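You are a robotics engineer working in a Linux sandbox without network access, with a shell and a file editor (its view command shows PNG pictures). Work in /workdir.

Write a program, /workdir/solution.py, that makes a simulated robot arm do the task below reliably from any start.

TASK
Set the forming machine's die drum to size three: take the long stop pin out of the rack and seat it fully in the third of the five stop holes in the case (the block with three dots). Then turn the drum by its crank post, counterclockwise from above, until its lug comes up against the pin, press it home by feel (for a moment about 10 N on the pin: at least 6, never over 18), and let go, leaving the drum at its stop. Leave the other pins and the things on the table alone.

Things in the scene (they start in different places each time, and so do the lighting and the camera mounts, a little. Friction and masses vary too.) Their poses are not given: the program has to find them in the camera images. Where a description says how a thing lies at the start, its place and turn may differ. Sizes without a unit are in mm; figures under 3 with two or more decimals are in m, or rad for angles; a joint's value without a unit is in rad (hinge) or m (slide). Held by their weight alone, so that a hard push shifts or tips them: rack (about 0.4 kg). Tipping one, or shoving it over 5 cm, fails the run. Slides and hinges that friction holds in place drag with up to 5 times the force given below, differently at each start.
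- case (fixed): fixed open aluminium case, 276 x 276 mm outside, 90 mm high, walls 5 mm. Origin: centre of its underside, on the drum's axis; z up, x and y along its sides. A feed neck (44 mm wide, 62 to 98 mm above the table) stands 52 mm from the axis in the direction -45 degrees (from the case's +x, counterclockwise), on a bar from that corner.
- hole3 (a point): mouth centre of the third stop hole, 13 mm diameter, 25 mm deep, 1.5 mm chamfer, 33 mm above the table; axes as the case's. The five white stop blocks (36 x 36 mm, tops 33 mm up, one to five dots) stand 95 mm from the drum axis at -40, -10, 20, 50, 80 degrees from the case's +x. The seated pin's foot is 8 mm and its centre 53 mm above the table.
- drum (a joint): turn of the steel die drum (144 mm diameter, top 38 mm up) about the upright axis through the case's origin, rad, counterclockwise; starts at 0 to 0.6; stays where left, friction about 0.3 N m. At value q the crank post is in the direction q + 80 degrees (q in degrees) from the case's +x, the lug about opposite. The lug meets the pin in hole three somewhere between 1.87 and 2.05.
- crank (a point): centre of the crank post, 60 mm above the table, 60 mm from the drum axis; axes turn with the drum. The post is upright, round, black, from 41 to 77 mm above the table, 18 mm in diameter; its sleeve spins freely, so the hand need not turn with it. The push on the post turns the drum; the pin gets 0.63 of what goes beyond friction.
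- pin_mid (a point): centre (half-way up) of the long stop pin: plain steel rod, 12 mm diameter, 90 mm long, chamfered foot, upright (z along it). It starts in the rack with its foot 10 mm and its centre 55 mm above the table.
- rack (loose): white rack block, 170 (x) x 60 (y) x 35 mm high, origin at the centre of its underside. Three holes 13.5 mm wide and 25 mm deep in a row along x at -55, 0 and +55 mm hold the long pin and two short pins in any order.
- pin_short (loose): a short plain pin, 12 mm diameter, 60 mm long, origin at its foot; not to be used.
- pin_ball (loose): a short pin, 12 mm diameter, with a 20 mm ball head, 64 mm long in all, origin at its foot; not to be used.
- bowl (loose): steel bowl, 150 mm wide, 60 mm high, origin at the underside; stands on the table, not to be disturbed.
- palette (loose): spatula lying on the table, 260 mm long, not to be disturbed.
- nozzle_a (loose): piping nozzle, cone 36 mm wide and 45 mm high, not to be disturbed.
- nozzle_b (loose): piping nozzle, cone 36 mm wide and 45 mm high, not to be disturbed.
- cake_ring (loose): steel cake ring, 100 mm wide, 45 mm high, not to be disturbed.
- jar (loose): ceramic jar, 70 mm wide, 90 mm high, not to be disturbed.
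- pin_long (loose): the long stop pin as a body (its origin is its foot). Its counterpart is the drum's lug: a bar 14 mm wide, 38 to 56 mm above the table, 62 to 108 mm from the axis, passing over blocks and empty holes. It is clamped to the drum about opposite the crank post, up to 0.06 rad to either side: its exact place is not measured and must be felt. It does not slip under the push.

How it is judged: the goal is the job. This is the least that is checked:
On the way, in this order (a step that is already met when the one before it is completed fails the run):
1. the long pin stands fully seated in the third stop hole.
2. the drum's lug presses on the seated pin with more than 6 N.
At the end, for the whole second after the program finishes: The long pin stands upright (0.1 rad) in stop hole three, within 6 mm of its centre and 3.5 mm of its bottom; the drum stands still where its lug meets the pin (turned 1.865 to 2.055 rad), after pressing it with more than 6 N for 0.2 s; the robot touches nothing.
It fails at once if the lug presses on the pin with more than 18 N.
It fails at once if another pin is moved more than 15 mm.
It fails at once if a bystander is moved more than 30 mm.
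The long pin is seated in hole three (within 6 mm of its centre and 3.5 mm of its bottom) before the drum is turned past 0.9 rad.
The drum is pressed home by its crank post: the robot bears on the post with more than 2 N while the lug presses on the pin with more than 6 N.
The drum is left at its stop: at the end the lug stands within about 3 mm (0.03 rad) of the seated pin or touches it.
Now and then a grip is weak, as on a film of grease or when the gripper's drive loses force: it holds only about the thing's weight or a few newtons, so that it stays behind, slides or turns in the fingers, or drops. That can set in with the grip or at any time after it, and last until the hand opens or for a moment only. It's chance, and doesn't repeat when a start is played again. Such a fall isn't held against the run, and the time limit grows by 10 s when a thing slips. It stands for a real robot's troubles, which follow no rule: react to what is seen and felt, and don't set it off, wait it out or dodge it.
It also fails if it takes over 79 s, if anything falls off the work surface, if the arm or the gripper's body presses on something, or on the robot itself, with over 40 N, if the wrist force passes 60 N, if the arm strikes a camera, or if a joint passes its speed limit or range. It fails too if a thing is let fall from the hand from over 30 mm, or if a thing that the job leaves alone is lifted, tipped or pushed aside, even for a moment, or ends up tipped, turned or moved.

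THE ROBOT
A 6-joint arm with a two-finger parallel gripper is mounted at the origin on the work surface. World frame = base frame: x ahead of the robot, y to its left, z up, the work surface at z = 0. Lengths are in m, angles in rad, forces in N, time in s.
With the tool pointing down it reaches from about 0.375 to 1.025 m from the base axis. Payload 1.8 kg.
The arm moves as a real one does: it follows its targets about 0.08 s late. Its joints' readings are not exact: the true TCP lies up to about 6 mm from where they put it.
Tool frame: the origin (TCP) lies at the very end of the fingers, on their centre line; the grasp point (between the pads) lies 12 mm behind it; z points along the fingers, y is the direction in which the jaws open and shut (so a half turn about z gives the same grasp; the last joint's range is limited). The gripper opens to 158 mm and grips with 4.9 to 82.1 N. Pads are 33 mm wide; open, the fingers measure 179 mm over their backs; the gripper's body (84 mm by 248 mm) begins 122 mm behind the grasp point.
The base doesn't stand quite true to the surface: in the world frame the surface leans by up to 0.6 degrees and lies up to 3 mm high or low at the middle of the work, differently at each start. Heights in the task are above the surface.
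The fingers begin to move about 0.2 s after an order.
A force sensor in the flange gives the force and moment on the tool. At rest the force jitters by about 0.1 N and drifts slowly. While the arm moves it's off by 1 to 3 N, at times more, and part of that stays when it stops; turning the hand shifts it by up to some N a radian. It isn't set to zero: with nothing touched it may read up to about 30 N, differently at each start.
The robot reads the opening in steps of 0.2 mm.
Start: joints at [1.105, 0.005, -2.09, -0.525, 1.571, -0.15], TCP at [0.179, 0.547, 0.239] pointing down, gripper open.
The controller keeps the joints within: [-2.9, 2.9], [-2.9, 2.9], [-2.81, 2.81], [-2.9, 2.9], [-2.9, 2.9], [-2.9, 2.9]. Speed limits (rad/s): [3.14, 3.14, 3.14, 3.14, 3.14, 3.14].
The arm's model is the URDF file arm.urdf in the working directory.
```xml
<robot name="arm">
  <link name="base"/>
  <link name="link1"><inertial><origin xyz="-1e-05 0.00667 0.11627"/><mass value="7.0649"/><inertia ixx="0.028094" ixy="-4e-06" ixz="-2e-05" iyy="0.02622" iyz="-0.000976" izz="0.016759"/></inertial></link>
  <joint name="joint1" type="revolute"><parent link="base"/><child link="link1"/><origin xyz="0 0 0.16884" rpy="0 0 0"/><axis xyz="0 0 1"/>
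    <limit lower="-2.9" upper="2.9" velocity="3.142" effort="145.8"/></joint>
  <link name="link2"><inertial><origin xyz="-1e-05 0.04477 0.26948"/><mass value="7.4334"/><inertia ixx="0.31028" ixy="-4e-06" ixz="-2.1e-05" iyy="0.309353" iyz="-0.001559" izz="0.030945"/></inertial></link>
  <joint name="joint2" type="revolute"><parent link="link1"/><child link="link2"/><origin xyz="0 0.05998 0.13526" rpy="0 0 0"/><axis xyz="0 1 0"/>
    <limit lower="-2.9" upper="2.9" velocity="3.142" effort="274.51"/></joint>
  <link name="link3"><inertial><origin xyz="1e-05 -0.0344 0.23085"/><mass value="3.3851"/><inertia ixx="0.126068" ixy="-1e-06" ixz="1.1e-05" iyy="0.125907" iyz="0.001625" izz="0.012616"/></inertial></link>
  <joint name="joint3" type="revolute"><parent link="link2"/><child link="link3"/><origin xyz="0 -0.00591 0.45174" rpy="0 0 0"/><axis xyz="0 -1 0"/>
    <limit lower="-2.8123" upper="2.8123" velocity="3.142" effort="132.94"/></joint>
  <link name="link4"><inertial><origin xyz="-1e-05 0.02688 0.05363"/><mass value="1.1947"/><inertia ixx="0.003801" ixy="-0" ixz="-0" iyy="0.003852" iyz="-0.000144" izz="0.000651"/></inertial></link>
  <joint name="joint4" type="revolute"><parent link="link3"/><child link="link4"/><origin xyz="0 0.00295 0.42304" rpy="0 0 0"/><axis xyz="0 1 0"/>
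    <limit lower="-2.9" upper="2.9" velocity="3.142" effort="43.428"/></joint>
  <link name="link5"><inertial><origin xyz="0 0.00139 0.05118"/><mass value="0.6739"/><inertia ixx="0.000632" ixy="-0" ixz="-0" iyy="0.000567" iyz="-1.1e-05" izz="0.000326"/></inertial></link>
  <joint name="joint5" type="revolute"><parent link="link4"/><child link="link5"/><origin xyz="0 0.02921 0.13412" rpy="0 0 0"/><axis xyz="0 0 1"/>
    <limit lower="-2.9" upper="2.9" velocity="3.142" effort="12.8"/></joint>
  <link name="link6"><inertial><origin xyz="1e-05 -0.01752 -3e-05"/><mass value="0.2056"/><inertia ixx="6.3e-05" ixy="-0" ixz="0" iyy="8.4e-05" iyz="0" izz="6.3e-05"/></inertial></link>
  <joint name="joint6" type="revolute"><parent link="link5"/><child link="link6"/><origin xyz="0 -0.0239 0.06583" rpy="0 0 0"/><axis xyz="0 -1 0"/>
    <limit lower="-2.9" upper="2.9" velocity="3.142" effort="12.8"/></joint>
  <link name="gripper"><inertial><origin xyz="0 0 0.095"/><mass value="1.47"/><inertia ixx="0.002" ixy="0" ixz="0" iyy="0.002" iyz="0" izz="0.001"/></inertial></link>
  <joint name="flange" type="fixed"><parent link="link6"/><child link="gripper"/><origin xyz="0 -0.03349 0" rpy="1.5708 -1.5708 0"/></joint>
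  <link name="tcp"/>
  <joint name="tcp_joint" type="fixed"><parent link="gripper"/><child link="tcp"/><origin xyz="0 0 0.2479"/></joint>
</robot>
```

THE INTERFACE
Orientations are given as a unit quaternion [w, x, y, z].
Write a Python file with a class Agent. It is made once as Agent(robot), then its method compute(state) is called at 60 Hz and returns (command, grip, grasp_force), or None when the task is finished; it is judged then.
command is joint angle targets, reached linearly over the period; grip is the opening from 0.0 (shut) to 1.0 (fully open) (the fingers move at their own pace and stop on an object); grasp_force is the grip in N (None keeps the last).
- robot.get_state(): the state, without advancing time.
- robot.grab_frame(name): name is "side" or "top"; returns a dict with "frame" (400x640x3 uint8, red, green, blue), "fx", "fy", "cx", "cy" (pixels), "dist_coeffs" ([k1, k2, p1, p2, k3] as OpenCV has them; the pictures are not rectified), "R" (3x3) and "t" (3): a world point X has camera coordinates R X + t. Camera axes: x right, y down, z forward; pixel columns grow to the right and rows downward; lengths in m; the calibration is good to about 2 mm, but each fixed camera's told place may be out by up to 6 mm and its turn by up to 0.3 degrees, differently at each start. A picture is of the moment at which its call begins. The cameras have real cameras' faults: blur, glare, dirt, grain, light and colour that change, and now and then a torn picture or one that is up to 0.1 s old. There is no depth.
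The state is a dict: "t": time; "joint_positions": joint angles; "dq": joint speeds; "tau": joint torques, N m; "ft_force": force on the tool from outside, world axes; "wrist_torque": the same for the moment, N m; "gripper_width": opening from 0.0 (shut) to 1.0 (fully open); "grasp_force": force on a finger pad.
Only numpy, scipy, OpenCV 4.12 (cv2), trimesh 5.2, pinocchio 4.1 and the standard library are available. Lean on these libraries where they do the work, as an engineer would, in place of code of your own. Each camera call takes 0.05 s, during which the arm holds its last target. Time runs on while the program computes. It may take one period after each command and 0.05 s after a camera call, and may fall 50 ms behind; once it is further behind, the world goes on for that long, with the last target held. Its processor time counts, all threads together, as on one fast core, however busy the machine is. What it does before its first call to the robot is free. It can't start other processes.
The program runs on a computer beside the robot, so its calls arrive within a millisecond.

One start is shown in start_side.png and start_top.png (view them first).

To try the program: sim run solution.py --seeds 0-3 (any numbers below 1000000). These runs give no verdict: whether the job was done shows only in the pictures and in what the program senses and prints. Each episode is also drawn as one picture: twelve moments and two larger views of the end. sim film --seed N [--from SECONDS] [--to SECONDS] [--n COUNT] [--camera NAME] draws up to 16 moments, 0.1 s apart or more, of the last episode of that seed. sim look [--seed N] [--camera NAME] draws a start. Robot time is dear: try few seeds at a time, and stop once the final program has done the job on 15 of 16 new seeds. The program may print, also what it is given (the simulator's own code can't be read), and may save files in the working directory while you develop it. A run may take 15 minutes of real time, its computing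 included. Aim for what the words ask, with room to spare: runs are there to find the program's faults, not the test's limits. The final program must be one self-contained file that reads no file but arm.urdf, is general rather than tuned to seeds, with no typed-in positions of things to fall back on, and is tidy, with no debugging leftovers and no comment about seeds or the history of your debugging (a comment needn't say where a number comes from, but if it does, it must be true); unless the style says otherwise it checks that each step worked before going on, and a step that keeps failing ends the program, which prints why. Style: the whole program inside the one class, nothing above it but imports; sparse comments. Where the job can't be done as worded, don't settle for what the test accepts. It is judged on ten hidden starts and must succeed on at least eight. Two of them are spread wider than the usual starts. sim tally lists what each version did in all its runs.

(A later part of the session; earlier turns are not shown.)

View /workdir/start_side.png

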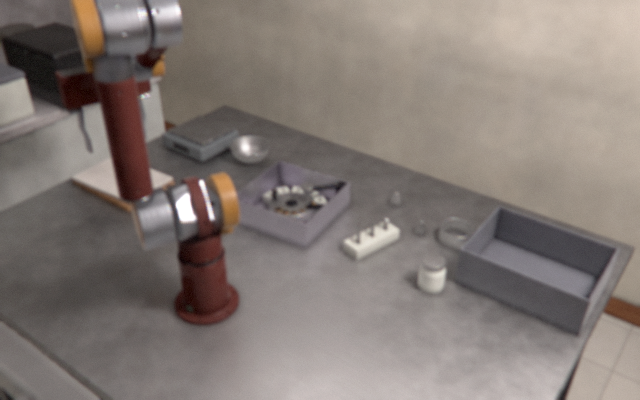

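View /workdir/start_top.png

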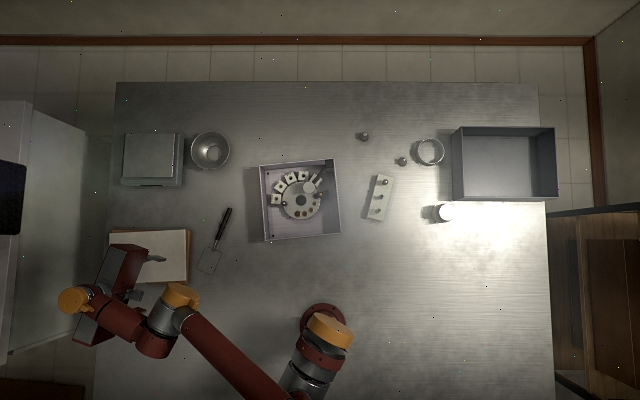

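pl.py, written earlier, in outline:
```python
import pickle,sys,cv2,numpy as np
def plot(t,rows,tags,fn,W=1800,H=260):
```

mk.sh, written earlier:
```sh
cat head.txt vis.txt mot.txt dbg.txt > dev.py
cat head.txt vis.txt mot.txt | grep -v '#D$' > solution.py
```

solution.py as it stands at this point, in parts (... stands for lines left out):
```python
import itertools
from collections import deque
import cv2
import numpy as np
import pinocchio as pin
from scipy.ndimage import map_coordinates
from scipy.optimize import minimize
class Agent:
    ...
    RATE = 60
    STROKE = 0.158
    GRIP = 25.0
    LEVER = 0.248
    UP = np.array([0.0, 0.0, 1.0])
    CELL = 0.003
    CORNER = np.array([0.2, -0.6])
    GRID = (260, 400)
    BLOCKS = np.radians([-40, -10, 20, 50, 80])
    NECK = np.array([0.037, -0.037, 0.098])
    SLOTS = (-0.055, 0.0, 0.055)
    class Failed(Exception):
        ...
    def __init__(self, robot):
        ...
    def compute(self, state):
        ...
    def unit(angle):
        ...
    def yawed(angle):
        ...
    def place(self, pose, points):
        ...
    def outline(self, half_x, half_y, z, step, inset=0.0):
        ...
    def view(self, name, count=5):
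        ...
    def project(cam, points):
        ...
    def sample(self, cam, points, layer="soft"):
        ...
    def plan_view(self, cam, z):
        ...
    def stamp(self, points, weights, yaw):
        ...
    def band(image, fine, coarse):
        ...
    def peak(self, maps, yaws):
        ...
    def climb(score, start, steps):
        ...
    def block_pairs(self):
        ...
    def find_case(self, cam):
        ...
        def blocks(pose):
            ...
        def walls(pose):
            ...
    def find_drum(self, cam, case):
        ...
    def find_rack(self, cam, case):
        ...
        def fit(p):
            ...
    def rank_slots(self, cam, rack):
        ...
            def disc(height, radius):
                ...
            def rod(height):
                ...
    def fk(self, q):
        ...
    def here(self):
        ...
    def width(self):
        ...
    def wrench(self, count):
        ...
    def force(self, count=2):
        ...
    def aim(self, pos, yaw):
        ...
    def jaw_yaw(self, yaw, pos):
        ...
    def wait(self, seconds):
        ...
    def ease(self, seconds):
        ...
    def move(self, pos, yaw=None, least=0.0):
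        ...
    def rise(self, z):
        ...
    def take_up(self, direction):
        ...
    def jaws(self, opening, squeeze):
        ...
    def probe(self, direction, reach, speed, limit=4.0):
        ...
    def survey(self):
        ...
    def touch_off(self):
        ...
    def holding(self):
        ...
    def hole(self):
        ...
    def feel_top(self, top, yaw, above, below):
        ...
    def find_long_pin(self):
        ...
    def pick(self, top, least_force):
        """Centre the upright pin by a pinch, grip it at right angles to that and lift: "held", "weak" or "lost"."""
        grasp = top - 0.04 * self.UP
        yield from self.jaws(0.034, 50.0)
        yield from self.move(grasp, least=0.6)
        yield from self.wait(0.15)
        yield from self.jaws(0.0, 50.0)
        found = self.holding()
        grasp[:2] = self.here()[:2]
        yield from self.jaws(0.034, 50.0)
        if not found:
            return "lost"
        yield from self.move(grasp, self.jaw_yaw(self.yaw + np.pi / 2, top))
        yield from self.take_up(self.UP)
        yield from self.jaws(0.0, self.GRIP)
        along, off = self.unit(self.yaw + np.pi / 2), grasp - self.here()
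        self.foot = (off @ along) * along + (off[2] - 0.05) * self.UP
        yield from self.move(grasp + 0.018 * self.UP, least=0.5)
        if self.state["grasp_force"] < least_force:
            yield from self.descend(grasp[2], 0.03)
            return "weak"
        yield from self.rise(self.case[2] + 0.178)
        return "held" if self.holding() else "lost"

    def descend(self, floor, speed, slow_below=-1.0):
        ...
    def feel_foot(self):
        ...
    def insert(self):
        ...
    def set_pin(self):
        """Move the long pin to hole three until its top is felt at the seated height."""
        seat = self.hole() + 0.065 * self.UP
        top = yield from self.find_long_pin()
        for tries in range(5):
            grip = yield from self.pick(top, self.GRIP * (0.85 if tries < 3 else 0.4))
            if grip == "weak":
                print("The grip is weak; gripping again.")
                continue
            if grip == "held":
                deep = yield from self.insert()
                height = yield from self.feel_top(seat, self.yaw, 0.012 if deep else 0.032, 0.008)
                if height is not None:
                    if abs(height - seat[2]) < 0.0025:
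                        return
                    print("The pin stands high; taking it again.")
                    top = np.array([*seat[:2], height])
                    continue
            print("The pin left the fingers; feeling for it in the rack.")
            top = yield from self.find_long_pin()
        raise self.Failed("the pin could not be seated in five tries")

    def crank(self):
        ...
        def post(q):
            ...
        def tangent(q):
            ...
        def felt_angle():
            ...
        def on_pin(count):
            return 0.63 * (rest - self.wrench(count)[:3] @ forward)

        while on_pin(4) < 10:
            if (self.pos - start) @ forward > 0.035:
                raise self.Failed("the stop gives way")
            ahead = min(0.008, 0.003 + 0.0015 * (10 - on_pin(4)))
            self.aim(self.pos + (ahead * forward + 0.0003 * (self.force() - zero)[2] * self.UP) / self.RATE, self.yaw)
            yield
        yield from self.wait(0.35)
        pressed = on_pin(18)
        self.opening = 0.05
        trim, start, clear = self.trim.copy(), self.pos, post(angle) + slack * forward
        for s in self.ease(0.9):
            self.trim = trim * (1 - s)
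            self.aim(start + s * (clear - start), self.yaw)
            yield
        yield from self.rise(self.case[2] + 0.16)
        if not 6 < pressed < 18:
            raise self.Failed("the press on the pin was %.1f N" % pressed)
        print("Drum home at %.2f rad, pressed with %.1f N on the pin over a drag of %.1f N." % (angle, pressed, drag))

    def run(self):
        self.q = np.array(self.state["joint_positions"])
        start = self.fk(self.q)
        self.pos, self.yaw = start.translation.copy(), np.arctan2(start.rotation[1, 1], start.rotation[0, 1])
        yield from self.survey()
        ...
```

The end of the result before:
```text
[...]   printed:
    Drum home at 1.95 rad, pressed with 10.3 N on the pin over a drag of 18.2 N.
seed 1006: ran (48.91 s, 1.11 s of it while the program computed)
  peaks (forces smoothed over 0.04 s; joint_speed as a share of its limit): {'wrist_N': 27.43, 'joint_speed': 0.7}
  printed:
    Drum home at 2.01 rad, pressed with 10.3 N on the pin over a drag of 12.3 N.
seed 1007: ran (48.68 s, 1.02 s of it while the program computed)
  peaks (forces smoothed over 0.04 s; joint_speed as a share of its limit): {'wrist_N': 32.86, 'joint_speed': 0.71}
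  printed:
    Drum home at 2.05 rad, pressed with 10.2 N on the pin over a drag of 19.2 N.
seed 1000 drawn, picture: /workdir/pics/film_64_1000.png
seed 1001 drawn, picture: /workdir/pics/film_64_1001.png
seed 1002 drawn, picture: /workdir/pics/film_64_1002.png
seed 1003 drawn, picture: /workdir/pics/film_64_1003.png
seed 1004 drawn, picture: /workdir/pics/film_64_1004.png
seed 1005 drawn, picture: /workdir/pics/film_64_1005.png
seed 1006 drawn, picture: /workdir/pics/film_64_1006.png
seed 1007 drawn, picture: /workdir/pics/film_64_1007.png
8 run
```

```bash
cd /workdir; sim run solution.py --seeds 1008-1015 | grep -v drawn; python - <<'E'
import cv2,glob,numpy as np
fs=[glob.glob('pics/film_*_%d.png'%s)[-1] for s in range(1000,1016)]
ims=[cv2.resize(cv2.imread(f)[810:970,780:1080],None,fx=1.65,fy=1.65,interpolation=cv2.INTER_CUBIC) for f in fs]
cv2.imwrite('pics/e.png',np.vstack([np.hstack(ims[i:i+4]) for i in range(0,16,4)]))
E
```

View /workdir/pics/e.png

```text
seed 1008: ran (47.52 s, 1.13 s of it while the program computed)
  peaks (forces smoothed over 0.04 s; joint_speed as a share of its limit): {'wrist_N': 28.27, 'joint_speed': 0.68}
  printed:
    Drum home at 1.96 rad, pressed with 10.4 N on the pin over a drag of 12.1 N.
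seed 1009: ran (48.16 s, 1.11 s of it while the program computed)
  peaks (forces smoothed over 0.04 s; joint_speed as a share of its limit): {'wrist_N': 32.76, 'joint_speed': 0.71}
  printed:
    Drum home at 1.99 rad, pressed with 10.2 N on the pin over a drag of 19.0 N.
seed 1010: ran (48.08 s, 1.1 s of it while the program computed)
  peaks (forces smoothed over 0.04 s; joint_speed as a share of its limit): {'wrist_N': 22.8, 'joint_speed': 0.68}
  printed:
    Drum home at 1.98 rad, pressed with 10.2 N on the pin over a drag of 6.7 N.
seed 1011: ran (54.62 s, 1.15 s of it while the program computed)
  peaks (forces smoothed over 0.04 s; joint_speed as a share of its limit): {'wrist_N': 22.44, 'joint_speed': 0.7}
  printed:
    The grip is weak; gripping again.
    Drum home at 2.04 rad, pressed with 10.2 N on the pin over a drag of 7.6 N.
seed 1012: ran (49.64 s, 1.14 s of it while the program computed)
  peaks (forces smoothed over 0.04 s; joint_speed as a share of its limit): {'wrist_N': 26.66, 'joint_speed': 0.68}
  printed:
    Drum home at 2.06 rad, pressed with 10.2 N on the pin over a drag of 10.4 N.
seed 1013: ran (48.94 s, 1.16 s of it while the program computed)
  peaks (forces smoothed over 0.04 s; joint_speed as a share of its limit): {'wrist_N': 33.05, 'joint_speed': 0.68}
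  printed:
    Drum home at 2.05 rad, pressed with 10.2 N on the pin over a drag of 18.6 N.
seed 1014: ran (48.86 s, 1.16 s of it while the program computed)
  peaks (forces smoothed over 0.04 s; joint_speed as a share of its limit): {'wrist_N': 29.33, 'joint_speed': 0.7}
  printed:
    Drum home at 2.04 rad, pressed with 10.1 N on the pin over a drag of 15.2 N.
seed 1015: ran (49.31 s, 1.23 s of it while the program computed)
  peaks (forces smoothed over 0.04 s; joint_speed as a share of its limit): {'wrist_N': 32.54, 'joint_speed': 0.72}
  printed:
    Drum home at 2.04 rad, pressed with 10.1 N on the pin over a drag of 18.4 N.
8 run
```

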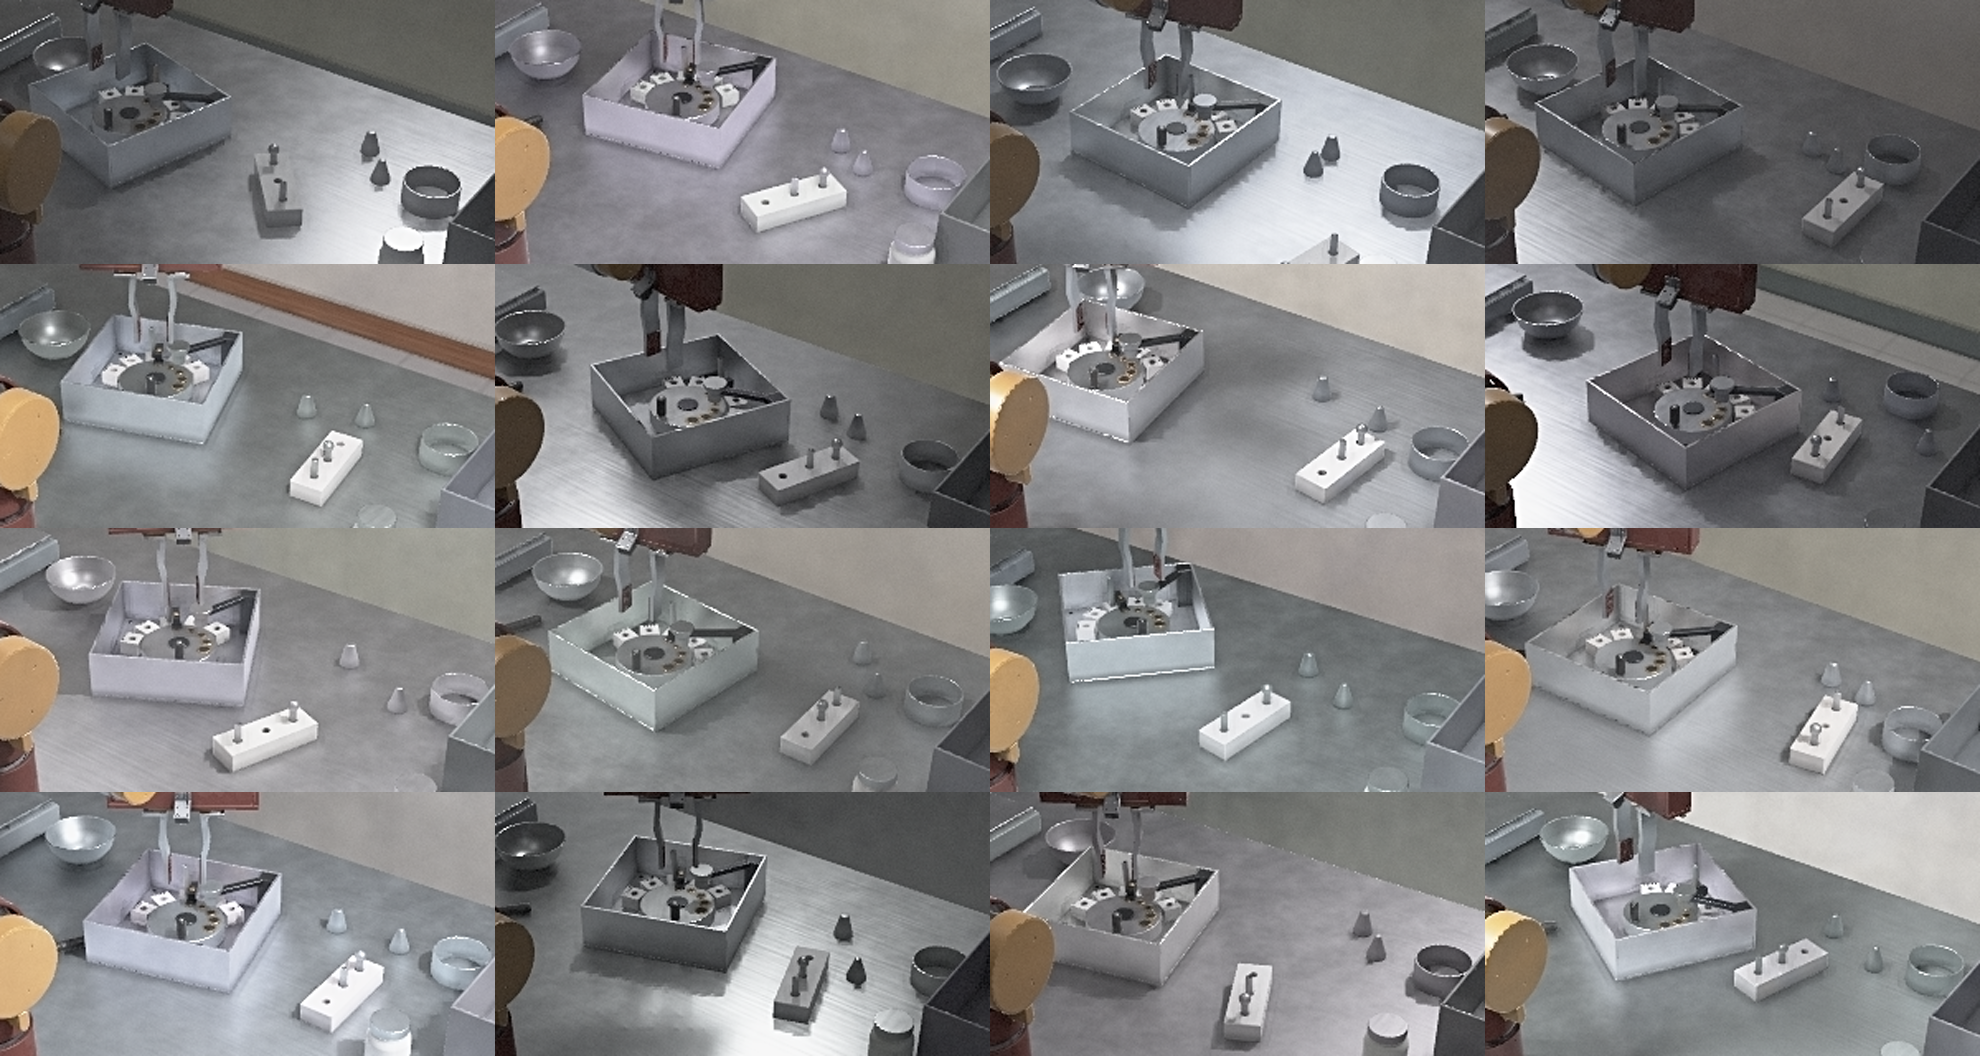

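```bash
cd /workdir; sim run dev.py --seeds 1012,1013 | grep -E "seed|press|audit|weak|WEAK"; sim tally solution.py; python -m py_compile solution.py; head -50 solution.py; grep -n '#' solution.py
```

```text
seed 1012: ran (52.32 s, 1.47 s of it while the program computed)
    46.6 press 2.056 2.064 10.43 10.311 25.846 [-16.25  22.92   8.32] -0.793
    Drum home at 2.06 rad, pressed with 10.3 N on the pin over a drag of 10.4 N.
    50.5 audit drum 2.02 0.6941365 rack moved [-0.02  3.71  0.   -2.68]
    weak t [2.2] [0.]
seed 1013: ran (51.63 s, 1.48 s of it while the program computed)
    45.9 press 2.045 2.053 18.636 10.167 32.847 [-22.48  28.12   8.47] -2.32
    Drum home at 2.05 rad, pressed with 10.2 N on the pin over a drag of 18.6 N.
    49.7 audit drum 1.995 0.5743635 rack moved [-1.16  1.15  0.    1.49]
    weak t [2.1] [0.]
seed 1012 drawn, picture: /workdir/pics/film_74_1012.png
seed 1013 drawn, picture: /workdir/pics/film_74_1013.png
version 1, grab.py: 12 runs, on seeds 0-11; peak wrist force 2 N, highest fall 0 mm, largest shift of a thing to be left alone 0 mm
version 2, grab.py: 24 runs, on seeds 12-35; peak wrist force 2 N, highest fall 0 mm, largest shift of a thing to be left alone 0 mm
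version 3, e1.py: 2 runs, on seeds 0-1; peak wrist force 21 N, highest fall 0 mm, largest shift of a thing to be left alone 0 mm
version 4, dev.py: 2 runs, on seeds 0-1; peak wrist force 25 N, highest fall 0 mm, largest shift of a thing to be left alone 8 mm
version 5, dev.py: 4 runs, on seeds 0-3; peak wrist force 33 N, highest fall 7 mm, largest shift of a thing to be left alone 8 mm
version 6, dev.py: 4 runs, on seeds 2-5; peak wrist force 34 N, highest fall 0 mm, largest shift of a thing to be left alone 5 mm
version 7, dev.py: 4 runs, on seeds 2,6-8; peak wrist force 34 N, highest fall 0 mm, largest shift of a thing to be left alone 7 mm
version 8, dev.py: 3 runs, on seeds 10,12,35; peak wrist force 32 N, highest fall 0 mm, largest shift of a thing to be left alone 4 mm
version 9, miss.py: 1 runs, on seeds 9; peak wrist force 34 N, highest fall 0 mm, largest shift of a thing to be left alone 2 mm
version 10, solution.py as it stands: 16 runs, on seeds 1000-1015; peak wrist force 33 N, highest fall 0 mm, largest shift of a thing to be left alone 7 mm
version 11, dev.py: 2 runs, on seeds 1012-1013; peak wrist force 33 N, highest fall 0 mm, largest shift of a thing to be left alone 7 mm
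import itertools
from collections import deque

import cv2
import numpy as np
import pinocchio as pin
from scipy.ndimage import map_coordinates
from scipy.optimize import minimize


class Agent:
    """Finds the case and rack in the top camera, ties them to the arm by touch, seats the pin and feels the drum home."""

    RATE = 60
    STROKE = 0.158
    GRIP = 25.0
    LEVER = 0.248
    UP = np.array([0.0, 0.0, 1.0])
    CELL = 0.003
    CORNER = np.array([0.2, -0.6])
    GRID = (260, 400)
    BLOCKS = np.radians([-40, -10, 20, 50, 80])
    NECK = np.array([0.037, -0.037, 0.098])
    SLOTS = (-0.055, 0.0, 0.055)

    class Failed(Exception):
        pass

    def __init__(self, robot):
        cv2.setNumThreads(1)
        self.robot = robot
        self.model = pin.buildModelFromUrdf("arm.urdf")
        self.data = self.model.createData()
        self.tcp = self.model.getFrameId("tcp")
        self.opening, self.squeeze = self.STROKE, 40.0
        self.trim = np.zeros(6)
        self.wrenches = deque(maxlen=self.RATE)
        self.plan = self.run()

    def compute(self, state):
        self.state = state
        self.wrenches.append(np.concatenate([state["ft_force"], state["wrist_torque"]]))
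        try:
            next(self.plan)
        except StopIteration:
            return None
        except self.Failed as why:
            print("Stopped:", why)
            return None
        return np.clip(self.q + self.trim, -2.78, 2.78), self.opening / self.STROKE, self.squeeze
52:    # ---- geometry
77:    # ---- vision
235:    # ---- motion and touch
258:        # Close to the base the hand leans a little, to keep the elbow inside its range.
325:    # ---- the job
351:        # finger: half the size of the shut fingers, towards that wall
510:        # A finger that lands on the post puts the post about 0.38 rad from where it was seen.
539:            # The arm yields about 1 mm per newton; integrating the joint error keeps the pad on the circle.
547:        # The moment's lever changes as the hand yields, so the press is read from the force proper.
```

```bash
cd /workdir; python - <<'E'
from pl import *
import os
np.set_printoptions(precision=3,suppress=True,linewidth=200)
for k in range(12,22):
    D=load(k); g=D['grasp_force']
    print(k,np.sort(g[(g!=0)&(abs(g)<.6)])[:14])
    m=(D['tag']=='touch'); v=np.r_[0,np.linalg.norm(np.diff(D['pos'],axis=0)[:,:2],axis=1)]*60
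    p=m&(abs(v-.02)<1e-4)&(g==0); idx=np.where(p)[0]
    for seg in np.split(idx,np.where(np.diff(idx)>5)[0]+1):
        if len(seg)>15:
            f=D['f'][seg[:-3],:2]-D['f'][seg[0]-12:seg[0],:2].mean(0); print('   noise',abs(f).max(0),end='')
    print()
E
```

```text
12 [0.    0.    0.    0.002 0.003 0.004 0.004 0.013 0.027 0.031 0.065 0.237 0.266 0.272]
   noise [0.373 0.155]   noise [0.169 0.274]
13 [0.    0.    0.    0.001 0.002 0.009 0.047 0.051 0.078 0.091 0.109 0.126 0.127 0.171]
   noise [0.444 0.215]   noise [0.185 0.236]
14 [0.    0.    0.    0.003 0.006 0.008 0.01  0.014 0.02  0.028 0.042 0.068 0.201 0.211]
   noise [0.396 0.207]   noise [0.099 0.207]
15 [0.    0.    0.006 0.01  0.017 0.017 0.023 0.033 0.058 0.061 0.072 0.089 0.096 0.103]
   noise [0.535 0.09 ]   noise [0.123 0.313]
16 [0.001 0.002 0.003 0.006 0.016 0.044 0.098 0.14  0.201 0.229 0.257 0.315 0.522 0.524]
   noise [0.36  0.211]   noise [0.359 0.374]
17 [0.    0.003 0.01  0.024 0.028 0.054 0.135 0.183 0.187 0.227 0.231 0.232 0.276 0.295]
   noise [0.232 0.209]   noise [0.15  0.168]
18 [0.    0.002 0.004 0.014 0.015 0.019 0.022 0.041 0.05  0.077 0.106 0.141 0.157 0.166]
   noise [0.542 0.232]   noise [0.173 0.325]
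19 [0.001 0.002 0.007 0.007 0.016 0.087 0.099 0.108 0.184 0.186 0.214 0.216 0.324 0.327]
   noise [0.333 0.125]   noise [0.164 0.262]
20 [0.    0.    0.    0.011 0.017 0.034 0.035 0.04  0.045 0.051 0.052 0.072 0.076 0.079]
   noise [0.357 0.161]   noise [0.155 0.245]
21 [0.    0.    0.001 0.004 0.007 0.01  0.012 0.057 0.063 0.071 0.103 0.157 0.187 0.22 ]
   noise [0.409 0.209]   noise [0.136 0.258]
```

```bash
cd /workdir; cp solution.py v10_backup.txt; python - <<'E'
s=open('mot.txt').read()
def rep(a,b):
    global s
    assert s.count(a)==1,a
    s=s.replace(a,b)
a=s.index('    def pick('); b=s.index('        self.note("pinch"')
s=s[:a]+'''    def brush(self, top):
        """Sidle until a pad just meets the pin between the open jaws, and correct top to where it was met."""
        jaw, start = self.unit(self.yaw), self.pos
        while self.state["grasp_force"] < 0.015:
            if (self.pos - start) @ jaw > 0.024:
                return
            self.aim(self.pos + jaw * 0.014 / self.RATE, self.yaw)
            yield
        self.note("brush", ((self.here() - top) @ jaw - self.width() / 2 + 0.006) * 1e3, self.state["grasp_force"]) #D
        top += jaw * ((self.here() - top) @ jaw - self.width() / 2 + 0.006)

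    def pick(self, top, centred, least_force):
        """Pinch the upright pin true, grip it at right angles to that and lift: "held", "weak" or "lost".

        Unless the hand is centred on it already, the pin is brushed first, so that closing doesn't shove the rack.
        """
        yield from self.jaws(0.034, 50.0)
        if not centred:
            yield from self.move(top - 0.018 * self.UP)
            yield from self.brush(top)
        yield from self.move(top - 0.04 * self.UP, least=0.6)
        yield from self.wait(0.25)
        yield from self.jaws(0.0, 50.0)
'''+s[b:]
rep("        grasp[:2] = self.here()[:2]\n","        top[:2] = self.here()[:2]\n")
rep('''        yield from self.move(grasp, self.jaw_yaw(self.yaw + np.pi / 2, top))
''','''        yield from self.move(top - 0.04 * self.UP, self.jaw_yaw(self.yaw + np.pi / 2, top))
        if not centred:
            yield from self.brush(top)
        grasp = top - 0.04 * self.UP
        yield from self.move(grasp, least=0.5)
''')
rep('''        for tries in range(5):
            grip = yield from self.pick(top, self.GRIP * (0.85 if tries < 3 else 0.4))
''','''        centred = False
        for tries in range(5):
            grip = yield from self.pick(top, centred, self.GRIP * (0.85 if tries < 3 else 0.4))
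            centred = True
''')
rep('''rack.")
            top = yield from self.find_long_pin()
''','''rack.")
            top = yield from self.find_long_pin()
            centred = False
''')
rep('"Drum home at %.2f rad,','"Drum home at about %.2f rad,')
rep('''        print("Drum home at about %.2f rad, pressed with %.1f N on the pin over a drag of %.1f N." % (angle, pressed, drag))''','''        print("Drum home at about %.2f rad; %.1f N on the pin over a drag of %.1f N." % (angle, pressed, drag))''')
open('mot.txt','w').write(s)
E
sh mk.sh; sim run dev.py --seeds 2,6,1012 | grep -v WARN; sim tally | tail -1
```

```text
seed 2: ran (54.31 s, 1.52 s of it while the program computed)
  peaks (forces smoothed over 0.04 s; joint_speed as a share of its limit): {'wrist_N': 30.42, 'joint_speed': 0.72}
  printed:
    11.6 offset [-0.54  1.79 -4.7 ]
    16.3 top [ 0.81 -0.82 -2.83]
    17.9 brush -3.118 0.083
    19.3 pinch 10.916 [ -0.46  -0.68 -40.15] 49.972
    22.3 brush 2.59 0.118
    24.0 grip 11.118 [-0.17  0.35 -0.37] 24.996
    31.3   side force on the way [0.34 0.23 1.71]
    31.3 in [  1.17  -0.13 -25.22] [ -1.22  -0.13 -26.95] 11.118 25.018
    35.0 top [ 1.24 -0.16  0.1 ]
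    48.7 press 1.981 1.994 16.824 10.263 30.384 [ 5.05 32.92 -1.36] -3.767
    Drum home at about 1.98 rad; 10.3 N on the pin over a drag of 16.8 N.
    50.4 done
    52.4 audit drum 1.955 0.5165306 rack moved [-0.48  0.5   0.    0.06]
    weak t [2.2] [0.]
    log 22 max j6 [1.1  0.41 2.59 1.19 1.6  2.36]
seed 6: ran (53.76 s, 1.51 s of it while the program computed)
  peaks (forces smoothed over 0.04 s; joint_speed as a share of its limit): {'wrist_N': 33.06, 'joint_speed': 0.73}
  printed:
    11.9 offset [6.9  4.8  3.14]
    16.6 top [ 0.76 -0.82 -0.29]
    18.4 brush -1.982 0.018
    19.7 pinch 10.916 [ -0.26   0.02 -40.25] 49.882
    23.0 brush 6.569 0.034
    24.8 grip 11.118 [-0.19  0.36 -0.4 ] 24.998
    32.2   side force on the way [0.31 0.33 1.68]
    32.2 in [  1.61  -0.17 -25.75] [ -1.07  -0.37 -27.92] 11.321 25.008
    36.0 top [ 1.06  0.2  -0.64]
    48.2 press 1.976 1.988 18.818 10.248 33.084 [-0.05 35.72 -0.5 ] -1.947
    Drum home at about 1.98 rad; 10.2 N on the pin over a drag of 18.8 N.
    50.0 done
    51.8 audit drum 1.945 0.51332587 rack moved [ 0.12  0.01  0.   -0.09]
    weak t [2.1] [0.]
    log 23 max j6 [1.11 0.47 2.5  1.14 1.6  1.81]
seed 1012: ran (55.33 s, 1.47 s of it while the program computed)
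  peaks (forces smoothed over 0.04 s; joint_speed as a share of its limit): {'wrist_N': 27.17, 'joint_speed': 0.68}
  printed:
    11.6 offset [-4.74  4.6   0.94]
    16.0 top [ 1.02 -0.97  2.02]
    17.8 brush -0.906 0.02
    19.1 pinch 10.916 [  0.07   0.24 -40.21] 49.999
    22.4 brush 5.814 0.087
    24.1 grip 11.321 [-0.27  0.31 -0.38] 24.965
    31.4   side force on the way [0.89 1.23 1.39]
    31.4 in [  1.8   -0.21 -26.  ] [ -0.75  -0.5  -28.37] 11.321 24.969
    35.1 top [ 0.29 -0.06 -0.76]
    49.6 press 2.055 2.064 10.382 10.14 25.915 [-16.3   23.01   8.69] -1.829
    Drum home at about 2.06 rad; 10.1 N on the pin over a drag of 10.4 N.
    51.4 done
    53.4 audit drum 2.02 0.6929108 rack moved [-0.01  0.49  0.   -0.16]
    weak t [2.1] [0.]
    log 24 max j6 [1.1  0.42 2.51 1.15 1.59 1.68]
seed 2 drawn, picture: /workdir/pics/film_77_2.png
seed 6 drawn, picture: /workdir/pics/film_77_6.png
seed 1012 drawn, picture: /workdir/pics/film_77_1012.png
3 run
The program as it stands hasn't run.
```

```bash
cd /workdir; python - <<'E'
s=open('mot.txt').read()
def rep(a,b):
    global s
    assert s.count(a)==1,a
    s=s.replace(a,b)
rep('''        yield from self.jaws(0.034, 50.0)
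        if not found''','''        yield from self.jaws(0.038, 50.0)
        if not found''')
rep("@ jaw > 0.024","@ jaw > 0.028")
open('mot.txt','w').write(s)
E
sh mk.sh; sim run solution.py --seeds 2000-2007 | grep -v "drawn\|printed"
```

```text
seed 2000: ran (51.55 s, 1.13 s of it while the program computed)
  peaks (forces smoothed over 0.04 s; joint_speed as a share of its limit): {'wrist_N': 21.72, 'joint_speed': 0.69}
    Drum home at about 2.03 rad; 10.1 N on the pin over a drag of 6.3 N.
seed 2001: ran (52.14 s, 1.18 s of it while the program computed)
  peaks (forces smoothed over 0.04 s; joint_speed as a share of its limit): {'wrist_N': 33.33, 'joint_speed': 0.68}
    Drum home at about 2.03 rad; 10.2 N on the pin over a drag of 16.7 N.
seed 2002: ran (51.1 s, 1.22 s of it while the program computed)
  peaks (forces smoothed over 0.04 s; joint_speed as a share of its limit): {'wrist_N': 32.85, 'joint_speed': 0.72}
    Drum home at about 2.04 rad; 10.2 N on the pin over a drag of 18.6 N.
seed 2003: ran (51.27 s, 1.18 s of it while the program computed)
  peaks (forces smoothed over 0.04 s; joint_speed as a share of its limit): {'wrist_N': 31.8, 'joint_speed': 0.68}
    Drum home at about 2.07 rad; 10.3 N on the pin over a drag of 15.3 N.
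seed 2004: ran (52.71 s, 1.07 s of it while the program computed)
  peaks (forces smoothed over 0.04 s; joint_speed as a share of its limit): {'wrist_N': 33.11, 'joint_speed': 0.68}
    Drum home at about 2.05 rad; 10.3 N on the pin over a drag of 18.1 N.
seed 2005: ran (52.22 s, 1.2 s of it while the program computed)
  peaks (forces smoothed over 0.04 s; joint_speed as a share of its limit): {'wrist_N': 32.87, 'joint_speed': 0.7}
    Drum home at about 2.02 rad; 10.3 N on the pin over a drag of 18.7 N.
seed 2006: ran (51.4 s, 1.18 s of it while the program computed)
  peaks (forces smoothed over 0.04 s; joint_speed as a share of its limit): {'wrist_N': 26.65, 'joint_speed': 0.7}
    Drum home at about 1.96 rad; 10.2 N on the pin over a drag of 12.1 N.
seed 2007: ran (52.48 s, 1.17 s of it while the program computed)
  peaks (forces smoothed over 0.04 s; joint_speed as a share of its limit): {'wrist_N': 23.53, 'joint_speed': 0.71}
    Drum home at about 1.98 rad; 10.3 N on the pin over a drag of 7.2 N.
8 run
```

```bash
cd /workdir; sim run solution.py --seeds 2008-2015 | grep -v "drawn\|printed"; sim tally | tail -2; python - <<'E'
import cv2,glob,numpy as np
fs=[glob.glob('pics/film_*_%d.png'%s)[-1] for s in range(2000,2016)]
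ims=[cv2.resize(cv2.imread(f)[820:990,780:1080],None,fx=1.65,fy=1.65,interpolation=cv2.INTER_CUBIC) for f in fs]
cv2.imwrite('pics/e.png',np.vstack([np.hstack(ims[i:i+4]) for i in range(0,16,4)]))
E
```

View /workdir/pics/e.png

```text
seed 2008: ran (52.28 s, 1.06 s of it while the program computed)
  peaks (forces smoothed over 0.04 s; joint_speed as a share of its limit): {'wrist_N': 32.73, 'joint_speed': 0.72}
    Drum home at about 1.98 rad; 10.2 N on the pin over a drag of 18.5 N.
seed 2009: ran (51.83 s, 1.12 s of it while the program computed)
  peaks (forces smoothed over 0.04 s; joint_speed as a share of its limit): {'wrist_N': 32.77, 'joint_speed': 0.73}
    Drum home at about 2.04 rad; 10.2 N on the pin over a drag of 17.6 N.
seed 2010: ran (52.11 s, 1.12 s of it while the program computed)
  peaks (forces smoothed over 0.04 s; joint_speed as a share of its limit): {'wrist_N': 26.42, 'joint_speed': 0.68}
    Drum home at about 1.99 rad; 10.3 N on the pin over a drag of 9.8 N.
seed 2011: ran (51.97 s, 1.13 s of it while the program computed)
  peaks (forces smoothed over 0.04 s; joint_speed as a share of its limit): {'wrist_N': 32.87, 'joint_speed': 0.7}
    Drum home at about 2.02 rad; 10.2 N on the pin over a drag of 19.0 N.
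seed 2012: ran (51.34 s, 1.11 s of it while the program computed)
  peaks (forces smoothed over 0.04 s; joint_speed as a share of its limit): {'wrist_N': 32.82, 'joint_speed': 0.7}
    Drum home at about 1.98 rad; 10.1 N on the pin over a drag of 18.9 N.
seed 2013: ran (53.5 s, 1.12 s of it while the program computed)
  peaks (forces smoothed over 0.04 s; joint_speed as a share of its limit): {'wrist_N': 33.74, 'joint_speed': 0.69}
    Drum home at about 2.07 rad; 10.3 N on the pin over a drag of 18.8 N.
seed 2014: ran (51.51 s, 1.14 s of it while the program computed)
  peaks (forces smoothed over 0.04 s; joint_speed as a share of its limit): {'wrist_N': 26.05, 'joint_speed': 0.7}
    Drum home at about 1.94 rad; 10.2 N on the pin over a drag of 9.8 N.
seed 2015: ran (52.8 s, 1.17 s of it while the program computed)
  peaks (forces smoothed over 0.04 s; joint_speed as a share of its limit): {'wrist_N': 32.25, 'joint_speed': 0.69}
    Drum home at about 2.06 rad; 10.3 N on the pin over a drag of 17.8 N.
8 run
version 12, dev.py: 3 runs, on seeds 2,6,1012; peak wrist force 33 N, highest fall 0 mm, largest shift of a thing to be left alone 1 mm
version 13, solution.py as it stands: 16 runs, on seeds 2000-2015; peak wrist force 34 N, highest fall 0 mm, largest shift of a thing to be left alone 2 mm
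```

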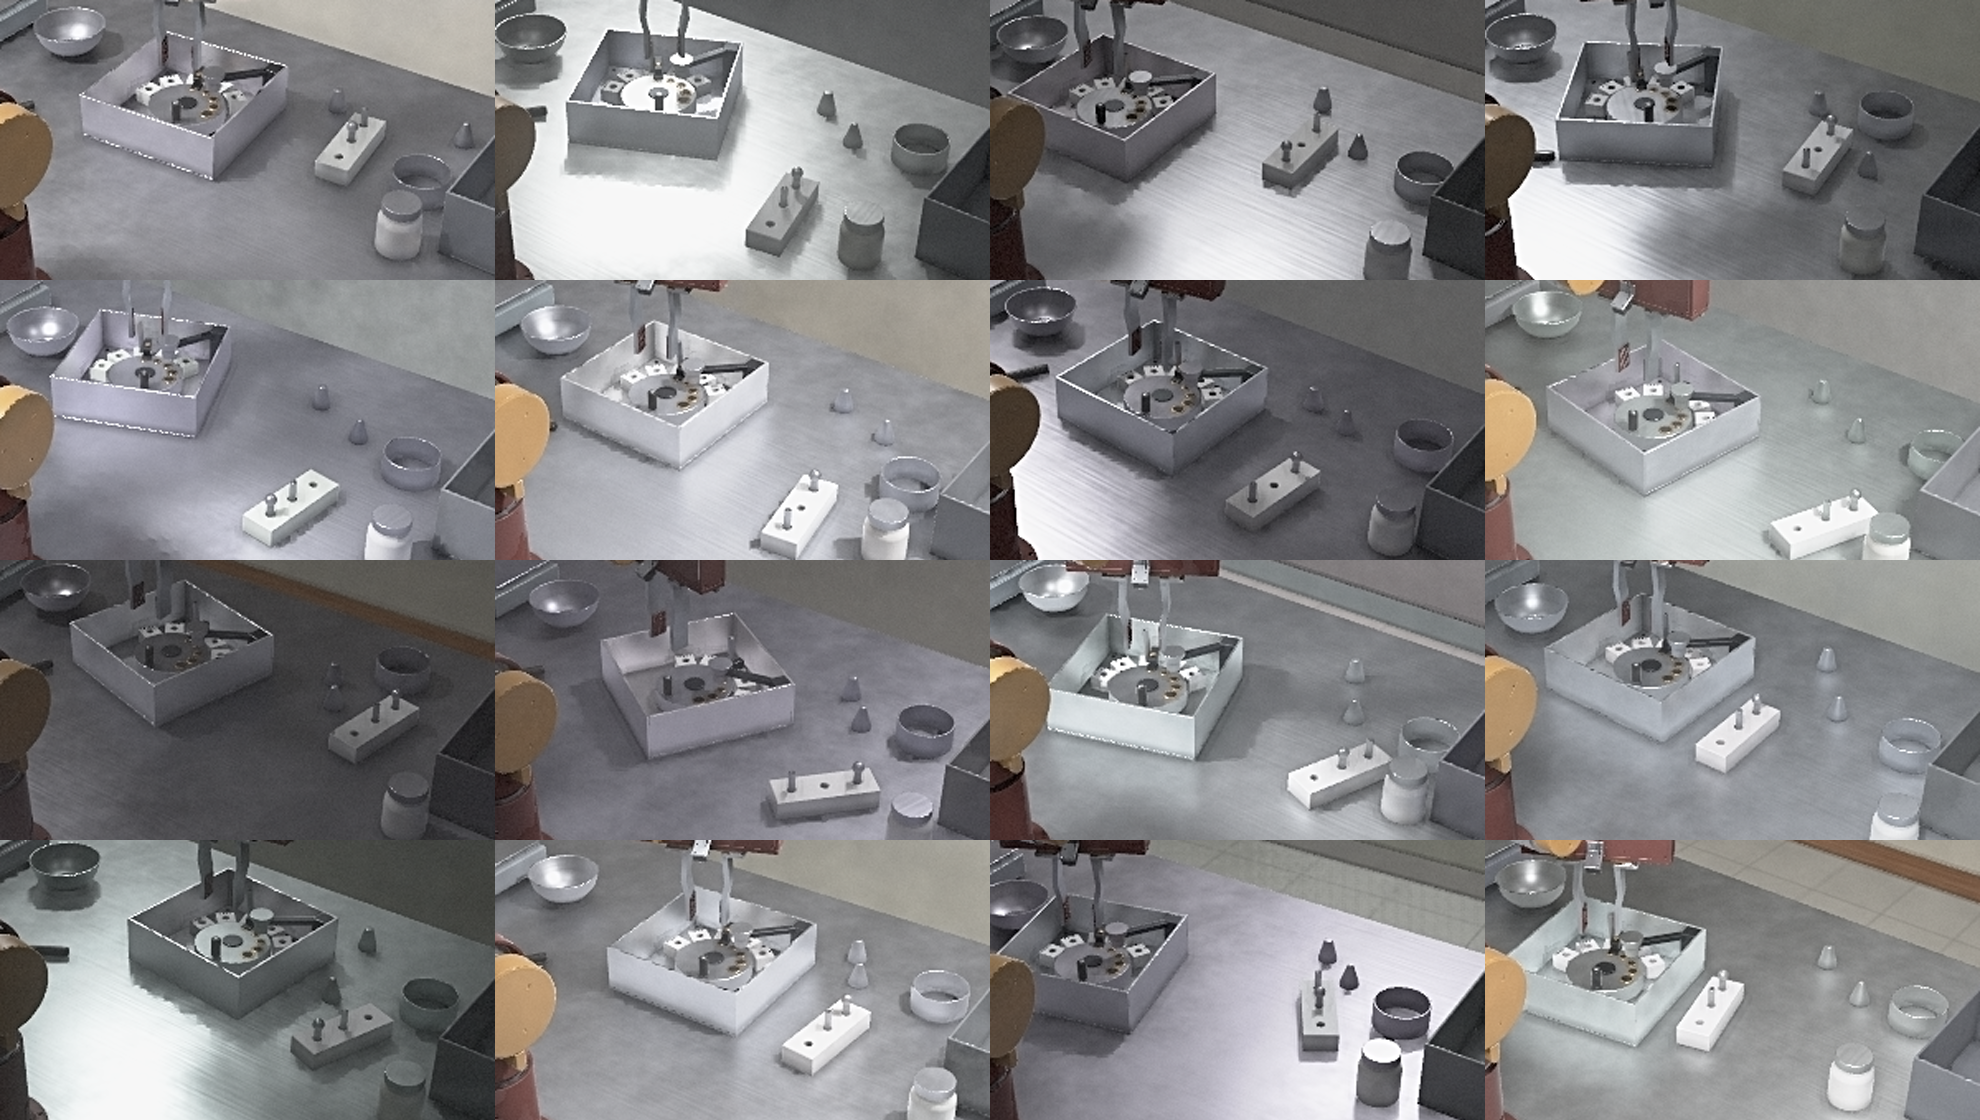

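```bash
cd /workdir; (cat dev.py; cat <<'E'
_p=Agent.pick
def _pk(s,top,c,lf): return _p(s,top,c,lf if c else 99)
Agent.pick=_pk
E
) > regrip.py; sim run regrip.py --seeds 2003,2013,2015 | grep -E "seed .*ran|Drum|audit|grip is|Stopped| in "; sim tally | tail -2; mkdir -p dev; mv *.txt dev.py e1.py miss.py regrip.py grab.py t2.py tv.py v.py vis.py pl.py mk.sh res.pkl data logs dev/; grep -c '#D\|note(\|open(' solution.py; ls
```

```text
seed 2003: ran (68.01 s, 1.46 s of it while the program computed)
    The grip is weak; gripping again.
    The grip is weak; gripping again.
    45.7 in [  1.96  -0.17 -25.92] [ -0.5   -1.16 -27.99] 11.321 25.011
    Drum home at about 2.07 rad; 10.2 N on the pin over a drag of 15.2 N.
    66.1 audit drum 2.02 0.6995614 rack moved [-1.76 -0.27  0.   -0.01]
seed 2013: ran (63.31 s, 1.51 s of it while the program computed)
    The grip is weak; gripping again.
    39.0 in [  1.09  -0.52 -25.97] [ -1.62  -1.41 -28.49] 11.118 24.995
    Drum home at about 2.07 rad; 10.2 N on the pin over a drag of 18.9 N.
    61.4 audit drum 2.045 0.52768195 rack moved [-0.21  0.12  0.    0.01]
seed 2015: ran (62.39 s, 1.52 s of it while the program computed)
    The grip is weak; gripping again.
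    38.5 in [  1.63  -1.41 -26.44] [ -0.75  -3.51 -28.47] 11.321 24.949
    Drum home at about 2.06 rad; 10.2 N on the pin over a drag of 17.8 N.
    60.4 audit drum 2.05 0.662423 rack moved [-0.96  0.07  0.   -0.24]
version 13, solution.py as it stands: 16 runs, on seeds 2000-2015; peak wrist force 34 N, highest fall 0 mm, largest shift of a thing to be left alone 2 mm
version 14, regrip.py: 3 runs, on seeds 2003,2013,2015; peak wrist force 34 N, highest fall 0 mm, largest shift of a thing to be left alone 2 mm
0
__pycache__
arm.urdf
dev
pics
solution.py
start_side.png
start_top.png
```

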